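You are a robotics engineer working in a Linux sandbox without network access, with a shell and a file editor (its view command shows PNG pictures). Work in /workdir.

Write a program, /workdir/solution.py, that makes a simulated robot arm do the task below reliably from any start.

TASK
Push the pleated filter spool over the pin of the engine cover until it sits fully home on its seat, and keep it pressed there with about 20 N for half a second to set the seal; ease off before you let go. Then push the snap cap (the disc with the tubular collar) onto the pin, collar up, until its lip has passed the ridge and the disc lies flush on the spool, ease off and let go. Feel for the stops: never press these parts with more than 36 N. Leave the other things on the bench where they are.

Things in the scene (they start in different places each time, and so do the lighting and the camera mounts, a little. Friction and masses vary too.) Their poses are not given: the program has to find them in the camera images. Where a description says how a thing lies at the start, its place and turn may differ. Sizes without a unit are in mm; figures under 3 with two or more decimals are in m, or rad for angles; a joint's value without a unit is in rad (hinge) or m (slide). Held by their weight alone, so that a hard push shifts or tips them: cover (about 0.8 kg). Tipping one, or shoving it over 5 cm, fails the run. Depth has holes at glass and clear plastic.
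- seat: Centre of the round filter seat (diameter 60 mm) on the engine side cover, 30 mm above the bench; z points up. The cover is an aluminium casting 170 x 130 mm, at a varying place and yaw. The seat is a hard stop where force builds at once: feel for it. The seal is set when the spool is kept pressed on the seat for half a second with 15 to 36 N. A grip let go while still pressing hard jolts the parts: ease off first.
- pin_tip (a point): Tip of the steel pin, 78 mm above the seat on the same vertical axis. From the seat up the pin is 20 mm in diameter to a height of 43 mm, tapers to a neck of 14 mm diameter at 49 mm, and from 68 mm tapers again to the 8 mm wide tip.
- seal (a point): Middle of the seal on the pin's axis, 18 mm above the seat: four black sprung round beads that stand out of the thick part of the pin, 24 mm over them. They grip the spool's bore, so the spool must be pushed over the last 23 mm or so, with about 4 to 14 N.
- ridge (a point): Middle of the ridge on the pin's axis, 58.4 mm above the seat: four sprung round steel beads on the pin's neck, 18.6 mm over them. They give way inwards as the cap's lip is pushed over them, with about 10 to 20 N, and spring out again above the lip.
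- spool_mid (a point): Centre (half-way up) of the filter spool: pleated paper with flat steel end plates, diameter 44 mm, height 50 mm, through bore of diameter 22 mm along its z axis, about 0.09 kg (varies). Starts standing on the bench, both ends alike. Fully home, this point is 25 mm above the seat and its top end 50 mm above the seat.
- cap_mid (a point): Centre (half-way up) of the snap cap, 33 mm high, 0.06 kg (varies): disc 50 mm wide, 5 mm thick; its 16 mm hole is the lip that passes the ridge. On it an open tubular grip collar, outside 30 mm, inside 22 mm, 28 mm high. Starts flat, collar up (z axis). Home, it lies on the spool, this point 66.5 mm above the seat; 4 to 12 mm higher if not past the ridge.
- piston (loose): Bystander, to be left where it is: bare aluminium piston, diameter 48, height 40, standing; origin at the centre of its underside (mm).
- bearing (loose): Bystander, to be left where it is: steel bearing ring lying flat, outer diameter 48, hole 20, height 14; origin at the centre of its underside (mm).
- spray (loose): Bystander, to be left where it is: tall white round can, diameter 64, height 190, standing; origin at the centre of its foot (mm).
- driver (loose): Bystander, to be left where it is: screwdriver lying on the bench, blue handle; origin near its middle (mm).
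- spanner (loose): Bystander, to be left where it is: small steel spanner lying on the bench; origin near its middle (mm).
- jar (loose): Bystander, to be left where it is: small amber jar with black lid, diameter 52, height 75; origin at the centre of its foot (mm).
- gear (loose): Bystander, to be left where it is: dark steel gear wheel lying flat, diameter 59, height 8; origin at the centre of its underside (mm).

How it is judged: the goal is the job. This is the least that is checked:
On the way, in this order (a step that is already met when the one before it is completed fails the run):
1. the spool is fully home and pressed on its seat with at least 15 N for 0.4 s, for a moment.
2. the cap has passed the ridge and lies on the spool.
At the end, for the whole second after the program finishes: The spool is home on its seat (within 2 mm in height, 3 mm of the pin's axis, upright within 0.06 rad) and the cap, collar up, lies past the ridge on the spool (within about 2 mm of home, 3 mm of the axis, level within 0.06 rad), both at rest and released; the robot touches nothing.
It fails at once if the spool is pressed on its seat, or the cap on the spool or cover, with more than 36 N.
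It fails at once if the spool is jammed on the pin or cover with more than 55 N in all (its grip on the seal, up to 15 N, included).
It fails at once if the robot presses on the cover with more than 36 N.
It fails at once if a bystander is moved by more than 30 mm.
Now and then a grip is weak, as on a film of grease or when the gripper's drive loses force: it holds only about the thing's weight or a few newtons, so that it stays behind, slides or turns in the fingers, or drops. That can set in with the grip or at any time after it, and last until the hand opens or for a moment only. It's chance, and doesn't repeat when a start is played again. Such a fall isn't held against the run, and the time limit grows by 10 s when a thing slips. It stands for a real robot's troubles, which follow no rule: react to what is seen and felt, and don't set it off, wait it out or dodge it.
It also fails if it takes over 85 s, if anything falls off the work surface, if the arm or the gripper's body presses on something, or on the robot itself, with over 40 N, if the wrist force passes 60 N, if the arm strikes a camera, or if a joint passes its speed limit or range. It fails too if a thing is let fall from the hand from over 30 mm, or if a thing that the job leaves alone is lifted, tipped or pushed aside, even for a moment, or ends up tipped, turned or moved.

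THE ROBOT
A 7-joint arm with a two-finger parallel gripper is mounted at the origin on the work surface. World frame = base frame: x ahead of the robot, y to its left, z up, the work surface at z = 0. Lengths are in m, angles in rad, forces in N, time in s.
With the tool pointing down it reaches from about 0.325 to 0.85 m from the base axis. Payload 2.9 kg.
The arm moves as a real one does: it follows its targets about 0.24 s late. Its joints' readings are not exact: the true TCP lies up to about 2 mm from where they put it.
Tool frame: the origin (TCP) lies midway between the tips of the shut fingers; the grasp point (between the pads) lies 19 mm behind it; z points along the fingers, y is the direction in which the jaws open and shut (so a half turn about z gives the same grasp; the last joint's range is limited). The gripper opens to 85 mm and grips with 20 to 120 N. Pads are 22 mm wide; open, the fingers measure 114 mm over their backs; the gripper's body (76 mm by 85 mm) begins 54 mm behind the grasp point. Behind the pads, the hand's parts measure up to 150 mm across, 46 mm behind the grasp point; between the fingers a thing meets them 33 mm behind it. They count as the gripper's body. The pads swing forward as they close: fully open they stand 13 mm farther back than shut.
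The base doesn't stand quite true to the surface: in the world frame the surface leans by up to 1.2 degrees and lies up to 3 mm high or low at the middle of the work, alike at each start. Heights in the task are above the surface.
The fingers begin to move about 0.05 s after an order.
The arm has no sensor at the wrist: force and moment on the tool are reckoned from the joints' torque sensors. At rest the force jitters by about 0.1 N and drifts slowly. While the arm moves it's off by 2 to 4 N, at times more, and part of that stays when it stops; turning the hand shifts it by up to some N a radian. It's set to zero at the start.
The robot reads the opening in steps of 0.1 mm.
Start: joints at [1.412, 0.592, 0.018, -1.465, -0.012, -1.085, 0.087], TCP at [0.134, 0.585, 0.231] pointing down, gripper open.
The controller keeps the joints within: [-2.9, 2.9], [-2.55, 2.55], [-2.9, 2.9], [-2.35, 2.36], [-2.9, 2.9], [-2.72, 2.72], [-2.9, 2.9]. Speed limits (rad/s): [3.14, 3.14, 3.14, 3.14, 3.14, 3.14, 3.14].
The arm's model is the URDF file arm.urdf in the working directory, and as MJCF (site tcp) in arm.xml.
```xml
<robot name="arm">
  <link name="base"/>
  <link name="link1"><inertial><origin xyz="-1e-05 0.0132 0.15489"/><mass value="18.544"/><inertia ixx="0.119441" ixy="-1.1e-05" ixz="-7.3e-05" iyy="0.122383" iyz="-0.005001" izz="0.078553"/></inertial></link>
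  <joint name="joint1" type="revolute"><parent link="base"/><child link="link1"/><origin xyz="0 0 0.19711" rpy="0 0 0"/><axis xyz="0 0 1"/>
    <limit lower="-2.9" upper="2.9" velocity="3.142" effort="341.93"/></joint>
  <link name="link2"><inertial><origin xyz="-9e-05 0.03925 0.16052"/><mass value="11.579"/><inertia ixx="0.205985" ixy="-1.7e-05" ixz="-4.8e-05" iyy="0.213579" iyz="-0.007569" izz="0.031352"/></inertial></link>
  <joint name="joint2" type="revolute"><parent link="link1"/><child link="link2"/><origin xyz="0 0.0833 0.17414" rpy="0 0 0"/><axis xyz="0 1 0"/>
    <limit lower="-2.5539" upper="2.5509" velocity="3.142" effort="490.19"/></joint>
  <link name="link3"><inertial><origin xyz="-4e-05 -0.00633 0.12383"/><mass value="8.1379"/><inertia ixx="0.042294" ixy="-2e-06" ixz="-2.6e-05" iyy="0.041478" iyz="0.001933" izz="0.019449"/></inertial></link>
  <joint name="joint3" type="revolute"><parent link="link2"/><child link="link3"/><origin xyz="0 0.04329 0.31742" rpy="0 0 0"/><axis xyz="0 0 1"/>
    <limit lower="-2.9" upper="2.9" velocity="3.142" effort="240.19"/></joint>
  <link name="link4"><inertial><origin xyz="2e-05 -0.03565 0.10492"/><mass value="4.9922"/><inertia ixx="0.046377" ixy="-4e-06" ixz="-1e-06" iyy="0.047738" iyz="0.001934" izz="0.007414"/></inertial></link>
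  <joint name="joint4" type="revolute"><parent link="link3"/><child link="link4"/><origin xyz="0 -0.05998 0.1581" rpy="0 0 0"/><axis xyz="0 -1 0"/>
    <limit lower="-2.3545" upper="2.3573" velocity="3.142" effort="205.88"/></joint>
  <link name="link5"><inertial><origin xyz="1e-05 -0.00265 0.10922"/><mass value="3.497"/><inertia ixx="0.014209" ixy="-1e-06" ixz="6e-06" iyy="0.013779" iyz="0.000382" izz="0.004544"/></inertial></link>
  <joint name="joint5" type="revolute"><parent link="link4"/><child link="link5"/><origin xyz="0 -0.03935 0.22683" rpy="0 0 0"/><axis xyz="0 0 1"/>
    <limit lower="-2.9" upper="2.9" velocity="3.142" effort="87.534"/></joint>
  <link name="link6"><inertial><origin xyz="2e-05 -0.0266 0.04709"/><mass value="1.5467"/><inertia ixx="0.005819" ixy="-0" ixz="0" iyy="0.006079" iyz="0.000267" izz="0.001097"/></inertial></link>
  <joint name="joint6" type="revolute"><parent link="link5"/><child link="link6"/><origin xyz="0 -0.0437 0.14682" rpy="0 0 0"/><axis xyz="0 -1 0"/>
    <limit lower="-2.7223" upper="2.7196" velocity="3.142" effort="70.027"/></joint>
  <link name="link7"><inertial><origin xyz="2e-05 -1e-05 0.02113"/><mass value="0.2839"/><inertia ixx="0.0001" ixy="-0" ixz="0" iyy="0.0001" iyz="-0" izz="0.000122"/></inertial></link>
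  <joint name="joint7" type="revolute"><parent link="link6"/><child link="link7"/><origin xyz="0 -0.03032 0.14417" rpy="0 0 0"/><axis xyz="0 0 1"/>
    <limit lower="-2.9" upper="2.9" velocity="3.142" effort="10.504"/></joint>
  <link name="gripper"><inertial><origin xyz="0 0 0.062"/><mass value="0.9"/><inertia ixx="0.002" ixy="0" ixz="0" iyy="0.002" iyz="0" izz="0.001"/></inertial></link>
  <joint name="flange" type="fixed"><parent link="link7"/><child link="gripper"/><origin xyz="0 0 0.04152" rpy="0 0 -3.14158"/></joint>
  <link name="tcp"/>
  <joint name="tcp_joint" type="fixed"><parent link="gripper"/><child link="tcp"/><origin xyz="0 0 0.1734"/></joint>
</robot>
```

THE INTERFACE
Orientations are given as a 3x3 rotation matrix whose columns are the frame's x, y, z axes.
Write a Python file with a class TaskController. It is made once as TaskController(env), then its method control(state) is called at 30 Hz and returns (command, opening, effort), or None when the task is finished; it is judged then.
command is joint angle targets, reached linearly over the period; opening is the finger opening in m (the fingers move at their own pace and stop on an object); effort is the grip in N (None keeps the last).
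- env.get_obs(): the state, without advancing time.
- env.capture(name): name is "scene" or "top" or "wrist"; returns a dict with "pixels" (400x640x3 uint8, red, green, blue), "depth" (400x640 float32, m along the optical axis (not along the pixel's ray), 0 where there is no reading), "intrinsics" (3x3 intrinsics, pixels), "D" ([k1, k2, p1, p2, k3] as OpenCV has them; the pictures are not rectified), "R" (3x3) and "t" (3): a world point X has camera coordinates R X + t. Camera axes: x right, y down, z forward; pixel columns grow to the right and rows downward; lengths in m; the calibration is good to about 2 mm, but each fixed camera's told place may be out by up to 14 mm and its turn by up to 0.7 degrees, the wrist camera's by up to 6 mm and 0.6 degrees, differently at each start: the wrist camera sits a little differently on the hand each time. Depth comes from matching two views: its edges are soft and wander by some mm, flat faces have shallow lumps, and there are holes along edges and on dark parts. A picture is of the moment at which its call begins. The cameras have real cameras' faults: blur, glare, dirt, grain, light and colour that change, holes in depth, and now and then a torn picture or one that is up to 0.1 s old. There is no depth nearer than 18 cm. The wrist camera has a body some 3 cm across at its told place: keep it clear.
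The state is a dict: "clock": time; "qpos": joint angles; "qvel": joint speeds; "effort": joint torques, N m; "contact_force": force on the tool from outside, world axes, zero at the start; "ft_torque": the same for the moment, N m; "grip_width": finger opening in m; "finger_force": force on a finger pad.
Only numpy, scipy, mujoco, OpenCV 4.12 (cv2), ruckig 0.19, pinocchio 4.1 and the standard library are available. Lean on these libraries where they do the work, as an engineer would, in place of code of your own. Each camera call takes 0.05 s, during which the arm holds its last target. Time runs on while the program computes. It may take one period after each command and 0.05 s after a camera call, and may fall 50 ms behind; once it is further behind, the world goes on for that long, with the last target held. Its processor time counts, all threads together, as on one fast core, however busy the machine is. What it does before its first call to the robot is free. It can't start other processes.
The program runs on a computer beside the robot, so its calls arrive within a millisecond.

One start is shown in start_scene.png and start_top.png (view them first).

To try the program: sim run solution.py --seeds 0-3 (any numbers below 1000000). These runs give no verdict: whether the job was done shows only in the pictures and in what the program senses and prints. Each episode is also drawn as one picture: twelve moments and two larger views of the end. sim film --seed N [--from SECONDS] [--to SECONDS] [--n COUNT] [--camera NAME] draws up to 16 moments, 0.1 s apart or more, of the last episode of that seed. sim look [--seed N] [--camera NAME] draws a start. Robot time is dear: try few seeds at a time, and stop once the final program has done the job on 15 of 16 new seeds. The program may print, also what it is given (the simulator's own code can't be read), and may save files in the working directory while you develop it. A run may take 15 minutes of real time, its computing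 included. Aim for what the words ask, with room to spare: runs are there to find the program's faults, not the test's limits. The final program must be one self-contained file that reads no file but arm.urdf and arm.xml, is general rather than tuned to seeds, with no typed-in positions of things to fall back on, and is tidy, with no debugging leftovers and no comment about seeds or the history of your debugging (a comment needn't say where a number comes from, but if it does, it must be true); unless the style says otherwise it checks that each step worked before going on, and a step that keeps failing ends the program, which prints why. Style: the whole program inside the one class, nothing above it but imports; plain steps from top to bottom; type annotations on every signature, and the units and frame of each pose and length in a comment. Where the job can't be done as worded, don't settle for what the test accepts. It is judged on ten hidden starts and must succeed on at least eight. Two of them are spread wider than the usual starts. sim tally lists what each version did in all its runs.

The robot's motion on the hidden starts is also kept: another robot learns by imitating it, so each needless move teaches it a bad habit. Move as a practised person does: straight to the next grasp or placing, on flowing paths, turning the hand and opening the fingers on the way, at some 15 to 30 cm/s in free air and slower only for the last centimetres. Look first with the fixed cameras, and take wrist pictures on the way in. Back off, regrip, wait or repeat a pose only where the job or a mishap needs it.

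```bash
cd /workdir; ls -la; cat arm.xml; sim --help; nproc
```

View /workdir/start_scene.png

View /workdir/start_top.png

```text
total 696
drwxr-xr-x  3 agent agent   4096 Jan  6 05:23 .
drwxr-xr-x 23 root  root    4096 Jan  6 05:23 ..
-rw-r--r--  1 agent agent   3506 Jan  1  1970 arm.urdf
-rw-r--r--  1 agent agent   2439 Jan  1  1970 arm.xml
drwxr-xr-x  2 agent agent   4096 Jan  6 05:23 pics
-rw-r--r--  1 agent agent 372642 Jan  1  1970 start_scene.png
-rw-r--r--  1 agent agent 317708 Jan  1  1970 start_top.png
<mujoco model="arm">
  <compiler angle="radian" eulerseq="XYZ"/>
  <worldbody>
    <body name="link1" pos="0 0 0.19711" euler="0 0 0">
      <joint name="joint1" axis="0 0 1" range="-2.9 2.9" armature="8.77"/>
      <inertial pos="-1e-05 0.0132 0.15489" mass="18.544" fullinertia="0.119441 0.122383 0.078553 -1.1e-05 -7.3e-05 -0.005001"/>
      <body name="link2" pos="0 0.0833 0.17414" euler="0 0 0">
        <joint name="joint2" axis="0 1 0" range="-2.5539 2.5509" armature="25.7"/>
        <inertial pos="-9e-05 0.03925 0.16052" mass="11.579" fullinertia="0.205985 0.213579 0.031352 -1.7e-05 -4.8e-05 -0.007569"/>
        <body name="link3" pos="0 0.04329 0.31742" euler="0 0 0">
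          <joint name="joint3" axis="0 0 1" range="-2.9 2.9" armature="4.81"/>
          <inertial pos="-4e-05 -0.00633 0.12383" mass="8.1379" fullinertia="0.042294 0.041478 0.019449 -2e-06 -2.6e-05 0.001933"/>
          <body name="link4" pos="0 -0.05998 0.1581" euler="0 0 0">
            <joint name="joint4" axis="0 -1 0" range="-2.3545 2.3573" armature="4.63"/>
            <inertial pos="2e-05 -0.03565 0.10492" mass="4.9922" fullinertia="0.046377 0.047738 0.007414 -4e-06 -1e-06 0.001934"/>
            <body name="link5" pos="0 -0.03935 0.22683" euler="0 0 0">
              <joint name="joint5" axis="0 0 1" range="-2.9 2.9" armature="0.949"/>
              <inertial pos="1e-05 -0.00265 0.10922" mass="3.497" fullinertia="0.014209 0.013779 0.004544 -1e-06 6e-06 0.000382"/>
              <body name="link6" pos="0 -0.0437 0.14682" euler="0 0 0">
                <joint name="joint6" axis="0 -1 0" range="-2.7223 2.7196" armature="0.903"/>
                <inertial pos="2e-05 -0.0266 0.04709" mass="1.5467" fullinertia="0.005819 0.006079 0.001097 -0 0 0.000267"/>
                <body name="link7" pos="0 -0.03032 0.14417" euler="0 0 0">
                  <joint name="joint7" axis="0 0 1" range="-2.9 2.9" armature="0.0408"/>
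                  <inertial pos="2e-05 -1e-05 0.02113" mass="0.2839" fullinertia="0.0001 0.0001 0.000122 -0 0 -0"/>
                  <body name="gripper" pos="0 0 0.04152" euler="0 0 -3.14158">
                    <inertial pos="0 0 0.062" mass="0.9" diaginertia="0.002 0.002 0.001"/>
                    <site name="tcp" pos="0 0 0.1734"/>
                  </body>
                </body>
              </body>
            </body>
          </body>
        </body>
      </body>
    </body>
  </worldbody>
</mujoco>usage: sim [-h] {run,look,film,tally} ...

positional arguments:
  {run,look,film,tally}

options:
  -h, --help            show this help message and exit
4
```

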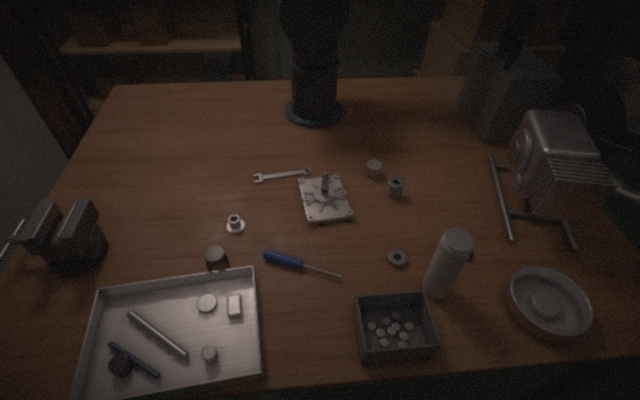

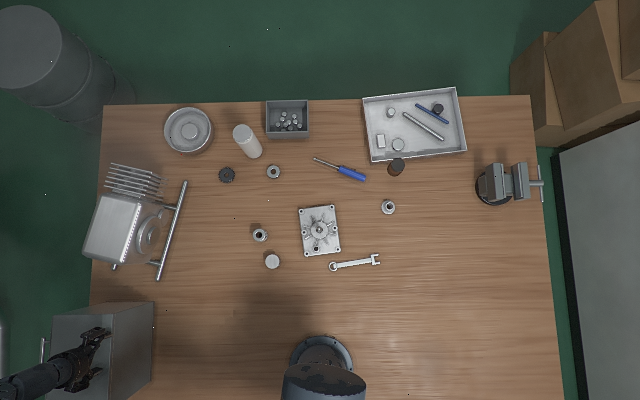

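```bash
cd /workdir; for c in run look film tally; do sim $c --help; done; ls pics; python -c "import sys;print(sys.version)"; python -c "import matplotlib" ; sim tally
```

```bash
cd /workdir; for s in 1 2 3 4; do sim look --seed $s --camera top; done; sim look --seed 1 --camera wrist; ls pics
```

```text
usage: sim run [-h] [--seeds SEEDS] [--film] program

positional arguments:
  program

options:
  -h, --help     show this help message and exit
  --seeds SEEDS
  --film
usage: sim look [-h] [--seed SEED] [--camera CAMERA]

options:
  -h, --help       show this help message and exit
  --seed SEED
  --camera CAMERA
usage: sim film [-h] [--seed SEED] [--from START] [--to STOP] [--n N]
                [--camera CAMERA]

options:
  -h, --help       show this help message and exit
  --seed SEED
  --from START
  --to STOP
  --n N
  --camera CAMERA
usage: sim tally [-h] [program]

positional arguments:
  program

options:
  -h, --help  show this help message and exit
3.13.15 (main, Aug  5 2026, 12:25:43) [GCC 15.3.0]
no runs yet
Traceback (most recent call last):
  File "<string>", line 1, in <module>
    import matplotlib
ModuleNotFoundError: No module named 'matplotlib'
```

```text
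picture: /workdir/pics/look_1.png
picture: /workdir/pics/look_2.png
picture: /workdir/pics/look_3.png
picture: /workdir/pics/look_4.png
picture: /workdir/pics/look_5.png
look_1.png
look_2.png
look_3.png
look_4.png
look_5.png
```

```bash
cd /workdir; python -c "
import cv2,numpy as np
ims=[cv2.imread(f'pics/look_{i}.png') for i in range(1,6)]
print([i.shape for i in ims])
cv2.imwrite('m.png',np.vstack([np.hstack(ims[:2]),np.hstack(ims[2:4]),np.hstack([ims[4],ims[4]*0])]))"
```

View /workdir/m.png

```text
[(400, 640, 3), (400, 640, 3), (400, 640, 3), (400, 640, 3), (400, 640, 3)]
```

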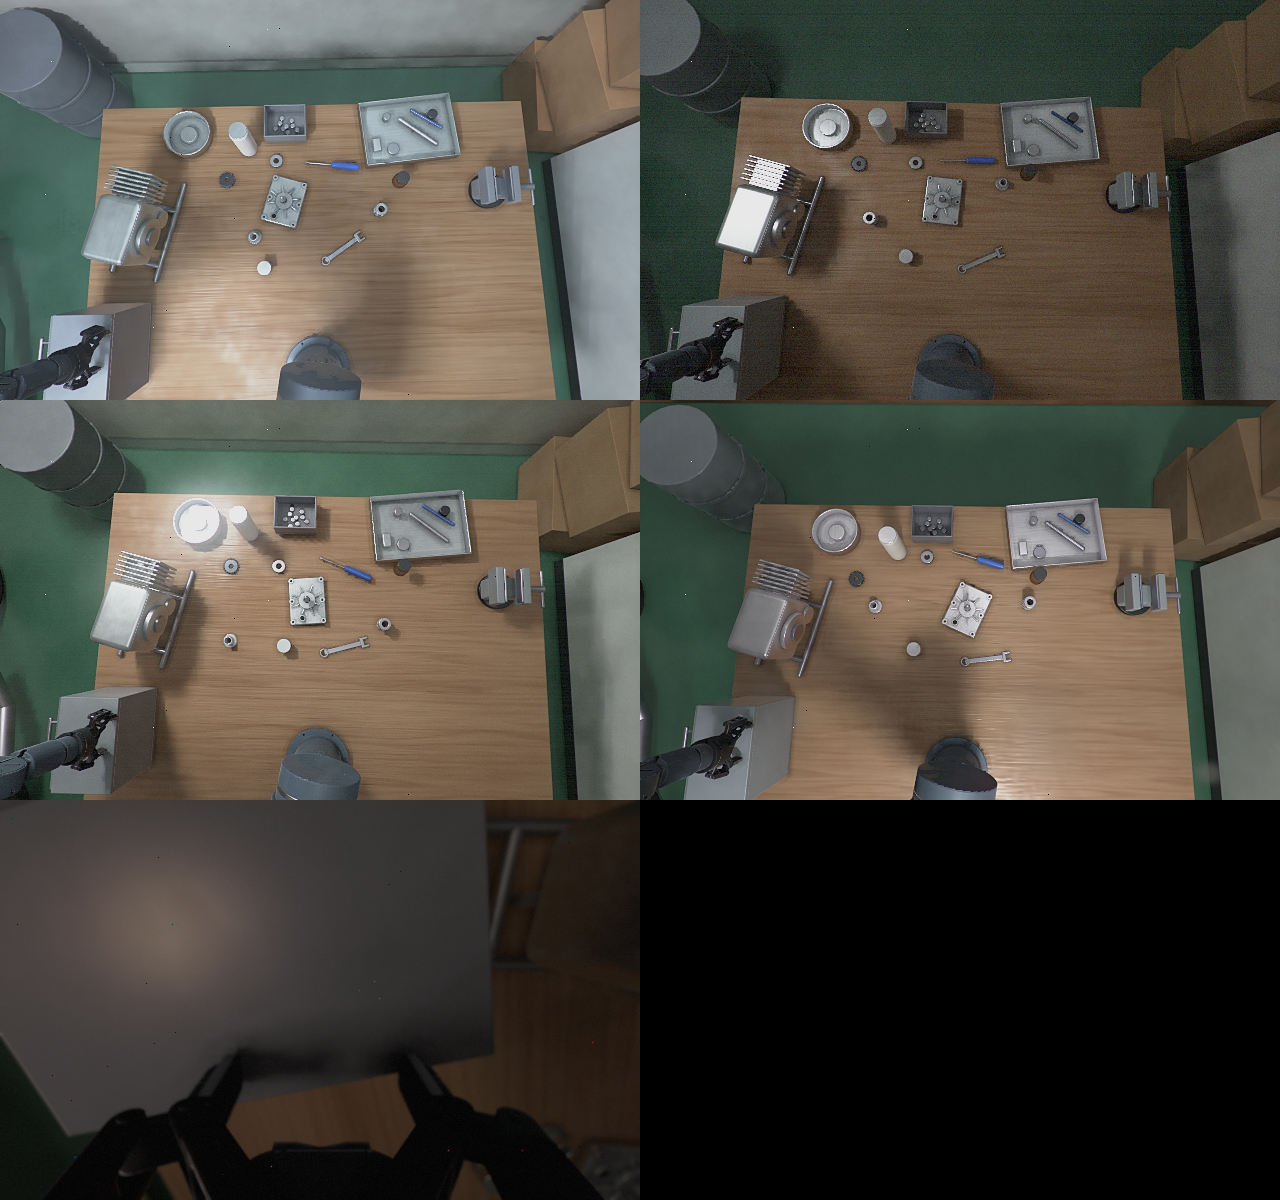

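```bash
cd /workdir; mkdir -p data; cat > cap.py <<'E'
import numpy as np, pickle, os, glob
class TaskController:
    def __init__(self, env):
        self.env=env
    def control(self, s):
        d={'s':s}
        for n in ['top','scene','wrist']:
            d[n]=[self.env.capture(n) for _ in range(3 if n!='wrist' else 1)]
        k=len(glob.glob('/workdir/data/st_*'))
        name=f'/workdir/data/st_{os.getpid()}_{k}.pkl'
        pickle.dump(d,open(name,'wb')); print(name, s)
        return None
E
time sim run cap.py --seeds 0-7; ls data
```

```text
seed 0: ran (1.65 s)
  peaks (forces smoothed over 0.04 s; joint_speed as a share of its limit): {'wrist_N': 0.03, 'joint_speed': 0.0}
  printed:
    /workdir/data/st_1233_3.pkl {'clock': 0.0, 'qpos': array([ 1.4113779 ,  0.59212881,  0.01987934, -1.47011596, -0.01078328,
           -1.0848633 ,  0.08736813]), 'qvel': array([-2.21620159e-03, -2.76985742e-03, -2.00949228e-03, -3.25664561e-04,
            1.66707114e-03,  3.09238719e-03,  4.53162712e-05]), 'effort': array([ 1.43035773e+00, -1.26908455e+02, -6.80403827e+00,  1.90835849e+01,
           -1.41525900e+00, -5.23940953e-02, -4.63079782e-02]), 'contact_force': array([0., 0., 0.]), 'ft_torque': array([-0.00309163, -0.00199978, -0.0046503 ]), 'finger_force': 0.0, 'grip_width': 0.085347}
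seed 1: ran (1.65 s)
  peaks (forces smoothed over 0.04 s; joint_speed as a share of its limit): {'wrist_N': 0.06, 'joint_speed': 0.0}
  printed:
    /workdir/data/st_1238_2.pkl {'clock': 0.0, 'qpos': array([ 1.41138039,  0.59213223,  0.019874  , -1.4701165 , -0.01078225,
           -1.08485444,  0.08734656]), 'qvel': array([-0.00184451, -0.00190761,  0.00213979,  0.00172539,  0.00161514,
            0.0016964 ,  0.00088043]), 'effort': array([ 1.43324828e+00, -1.26887038e+02, -6.79430862e+00,  1.90999625e+01,
           -1.39760613e+00, -4.45916184e-02, -4.06169638e-02]), 'contact_force': array([0., 0., 0.]), 'ft_torque': array([ 0.00458897, -0.01049934,  0.00310634]), 'finger_force': 0.0, 'grip_width': 0.085347}
seed 2: ran (1.65 s)
  peaks (forces smoothed over 0.04 s; joint_speed as a share of its limit): {'wrist_N': 0.04, 'joint_speed': 0.0}
  printed:
    /workdir/data/st_1240_1.pkl {'clock': 0.0, 'qpos': array([ 1.41138736,  0.59213197,  0.01987796, -1.47012232, -0.0107856 ,
           -1.08485174,  0.08739596]), 'qvel': array([ 0.00147341, -0.00116112,  0.00122813, -0.00243798,  0.0010206 ,
            0.00087914,  0.00025374]), 'effort': array([ 1.42961883e+00, -1.26907565e+02, -6.82470620e+00,  1.91005784e+01,
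           -1.40975843e+00, -5.10690404e-02, -8.12590523e-02]), 'contact_force': array([0., 0., 0.]), 'ft_torque': array([ 0.00115572,  0.00602944, -0.00328386]), 'finger_force': 0.0, 'grip_width': 0.085347}
seed 3: ran (1.65 s)
  peaks (forces smoothed over 0.04 s; joint_speed as a share of its limit): {'wrist_N': 0.04, 'joint_speed': 0.0}
  printed:
    /workdir/data/st_1239_0.pkl {'clock': 0.0, 'qpos': array([ 1.41138009,  0.59213172,  0.01987187, -1.47010935, -0.01077653,
           -1.0848564 ,  0.08732566]), 'qvel': array([ 0.00021726, -0.00065903, -0.00021092, -0.00225092, -0.00020984,
           -0.00064404,  0.00031204]), 'effort': array([ 1.45068497e+00, -1.26895256e+02, -6.81413857e+00,  1.90441538e+01,
           -1.41243564e+00, -3.91920003e-02, -2.66923322e-02]), 'contact_force': array([0., 0., 0.]), 'ft_torque': array([-0.00305416, -0.00424583, -0.00649261]), 'finger_force': 0.0, 'grip_width': 0.085347}
seed 4: ran (1.65 s)
  peaks (forces smoothed over 0.04 s; joint_speed as a share of its limit): {'wrist_N': 0.04, 'joint_speed': 0.0}
  printed:
    /workdir/data/st_2616_4.pkl {'clock': 0.0, 'qpos': array([ 1.4113838 ,  0.592132  ,  0.01987713, -1.47012075, -0.01078132,
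           -1.08485659,  0.08739382]), 'qvel': array([-0.00047582, -0.00288095, -0.00121613, -0.00027739,  0.0008802 ,
           -0.000455  , -0.00014551]), 'effort': array([ 1.43693084e+00, -1.26924617e+02, -6.82149677e+00,  1.91064056e+01,
           -1.41935975e+00, -2.41984093e-02, -8.78602757e-02]), 'contact_force': array([0., 0., 0.]), 'ft_torque': array([ 0.01205949, -0.00866163,  0.01295051]), 'finger_force': 0.0, 'grip_width': 0.085347}
seed 5: ran (1.65 s)
  peaks (forces smoothed over 0.04 s; joint_speed as a share of its limit): {'wrist_N': 0.04, 'joint_speed': 0.0}
  printed:
    /workdir/data/st_2619_5.pkl {'clock': 0.0, 'qpos': array([ 1.41138152,  0.59212883,  0.01987428, -1.47011806, -0.01078092,
           -1.08486047,  0.0873368 ]), 'qvel': array([-0.00089045, -0.00379712,  0.00035727, -0.00033173,  0.00122594,
           -0.00312559, -0.00146557]), 'effort': array([ 1.44574782e+00, -1.26926986e+02, -6.80290524e+00,  1.90446897e+01,
           -1.42397242e+00, -5.61216715e-02, -3.00244282e-02]), 'contact_force': array([0., 0., 0.]), 'ft_torque': array([-0.00101916,  0.00272798,  0.00437298]), 'finger_force': 0.0, 'grip_width': 0.085347}
seed 6: ran (1.65 s)
  peaks (forces smoothed over 0.04 s; joint_speed as a share of its limit): {'wrist_N': 0.04, 'joint_speed': 0.0}
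  printed:
    /workdir/data/st_2622_6.pkl {'clock': 0.0, 'qpos': array([ 1.4113769 ,  0.59212814,  0.01987472, -1.47011666, -0.01078678,
           -1.08485234,  0.08735371]), 'qvel': array([ 1.87217292e-04, -2.88116225e-03, -7.41308772e-04,  4.58162416e-04,
            8.96362296e-04, -6.21884659e-04,  6.84037671e-05]), 'effort': array([ 1.45500634e+00, -1.26888768e+02, -6.80324254e+00,  1.90831810e+01,
           -1.43267063e+00, -4.06082772e-02, -5.74519061e-02]), 'contact_force': array([0., 0., 0.]), 'ft_torque': array([0.0053055 , 0.00193073, 0.00246072]), 'finger_force': 0.0, 'grip_width': 0.085347}
seed 7: ran (1.65 s)
  peaks (forces smoothed over 0.04 s; joint_speed as a share of its limit): {'wrist_N': 0.04, 'joint_speed': 0.0}
  printed:
    /workdir/data/st_2626_7.pkl {'clock': 0.0, 'qpos': array([ 1.41137775,  0.59213236,  0.0198734 , -1.47011981, -0.0107815 ,
           -1.08485946,  0.08734546]), 'qvel': array([ 0.00019571, -0.00153617,  0.00159381, -0.00119794,  0.00094634,
            0.00039525, -0.00078522]), 'effort': array([ 1.47223659e+00, -1.26919805e+02, -6.83713311e+00,  1.90971705e+01,
           -1.42165466e+00, -7.44104775e-02, -3.80937009e-02]), 'contact_force': array([0., 0., 0.]), 'ft_torque': array([-0.00647628,  0.00433707,  0.01174939]), 'finger_force': 0.0, 'grip_width': 0.085347}
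8 run
st_1233_3.pkl
st_1238_2.pkl
st_1239_0.pkl
st_1240_1.pkl
st_2616_4.pkl
st_2619_5.pkl
st_2622_6.pkl
st_2626_7.pkl

real	0m15.709s
user	0m0.014s
sys	0m0.019s
```

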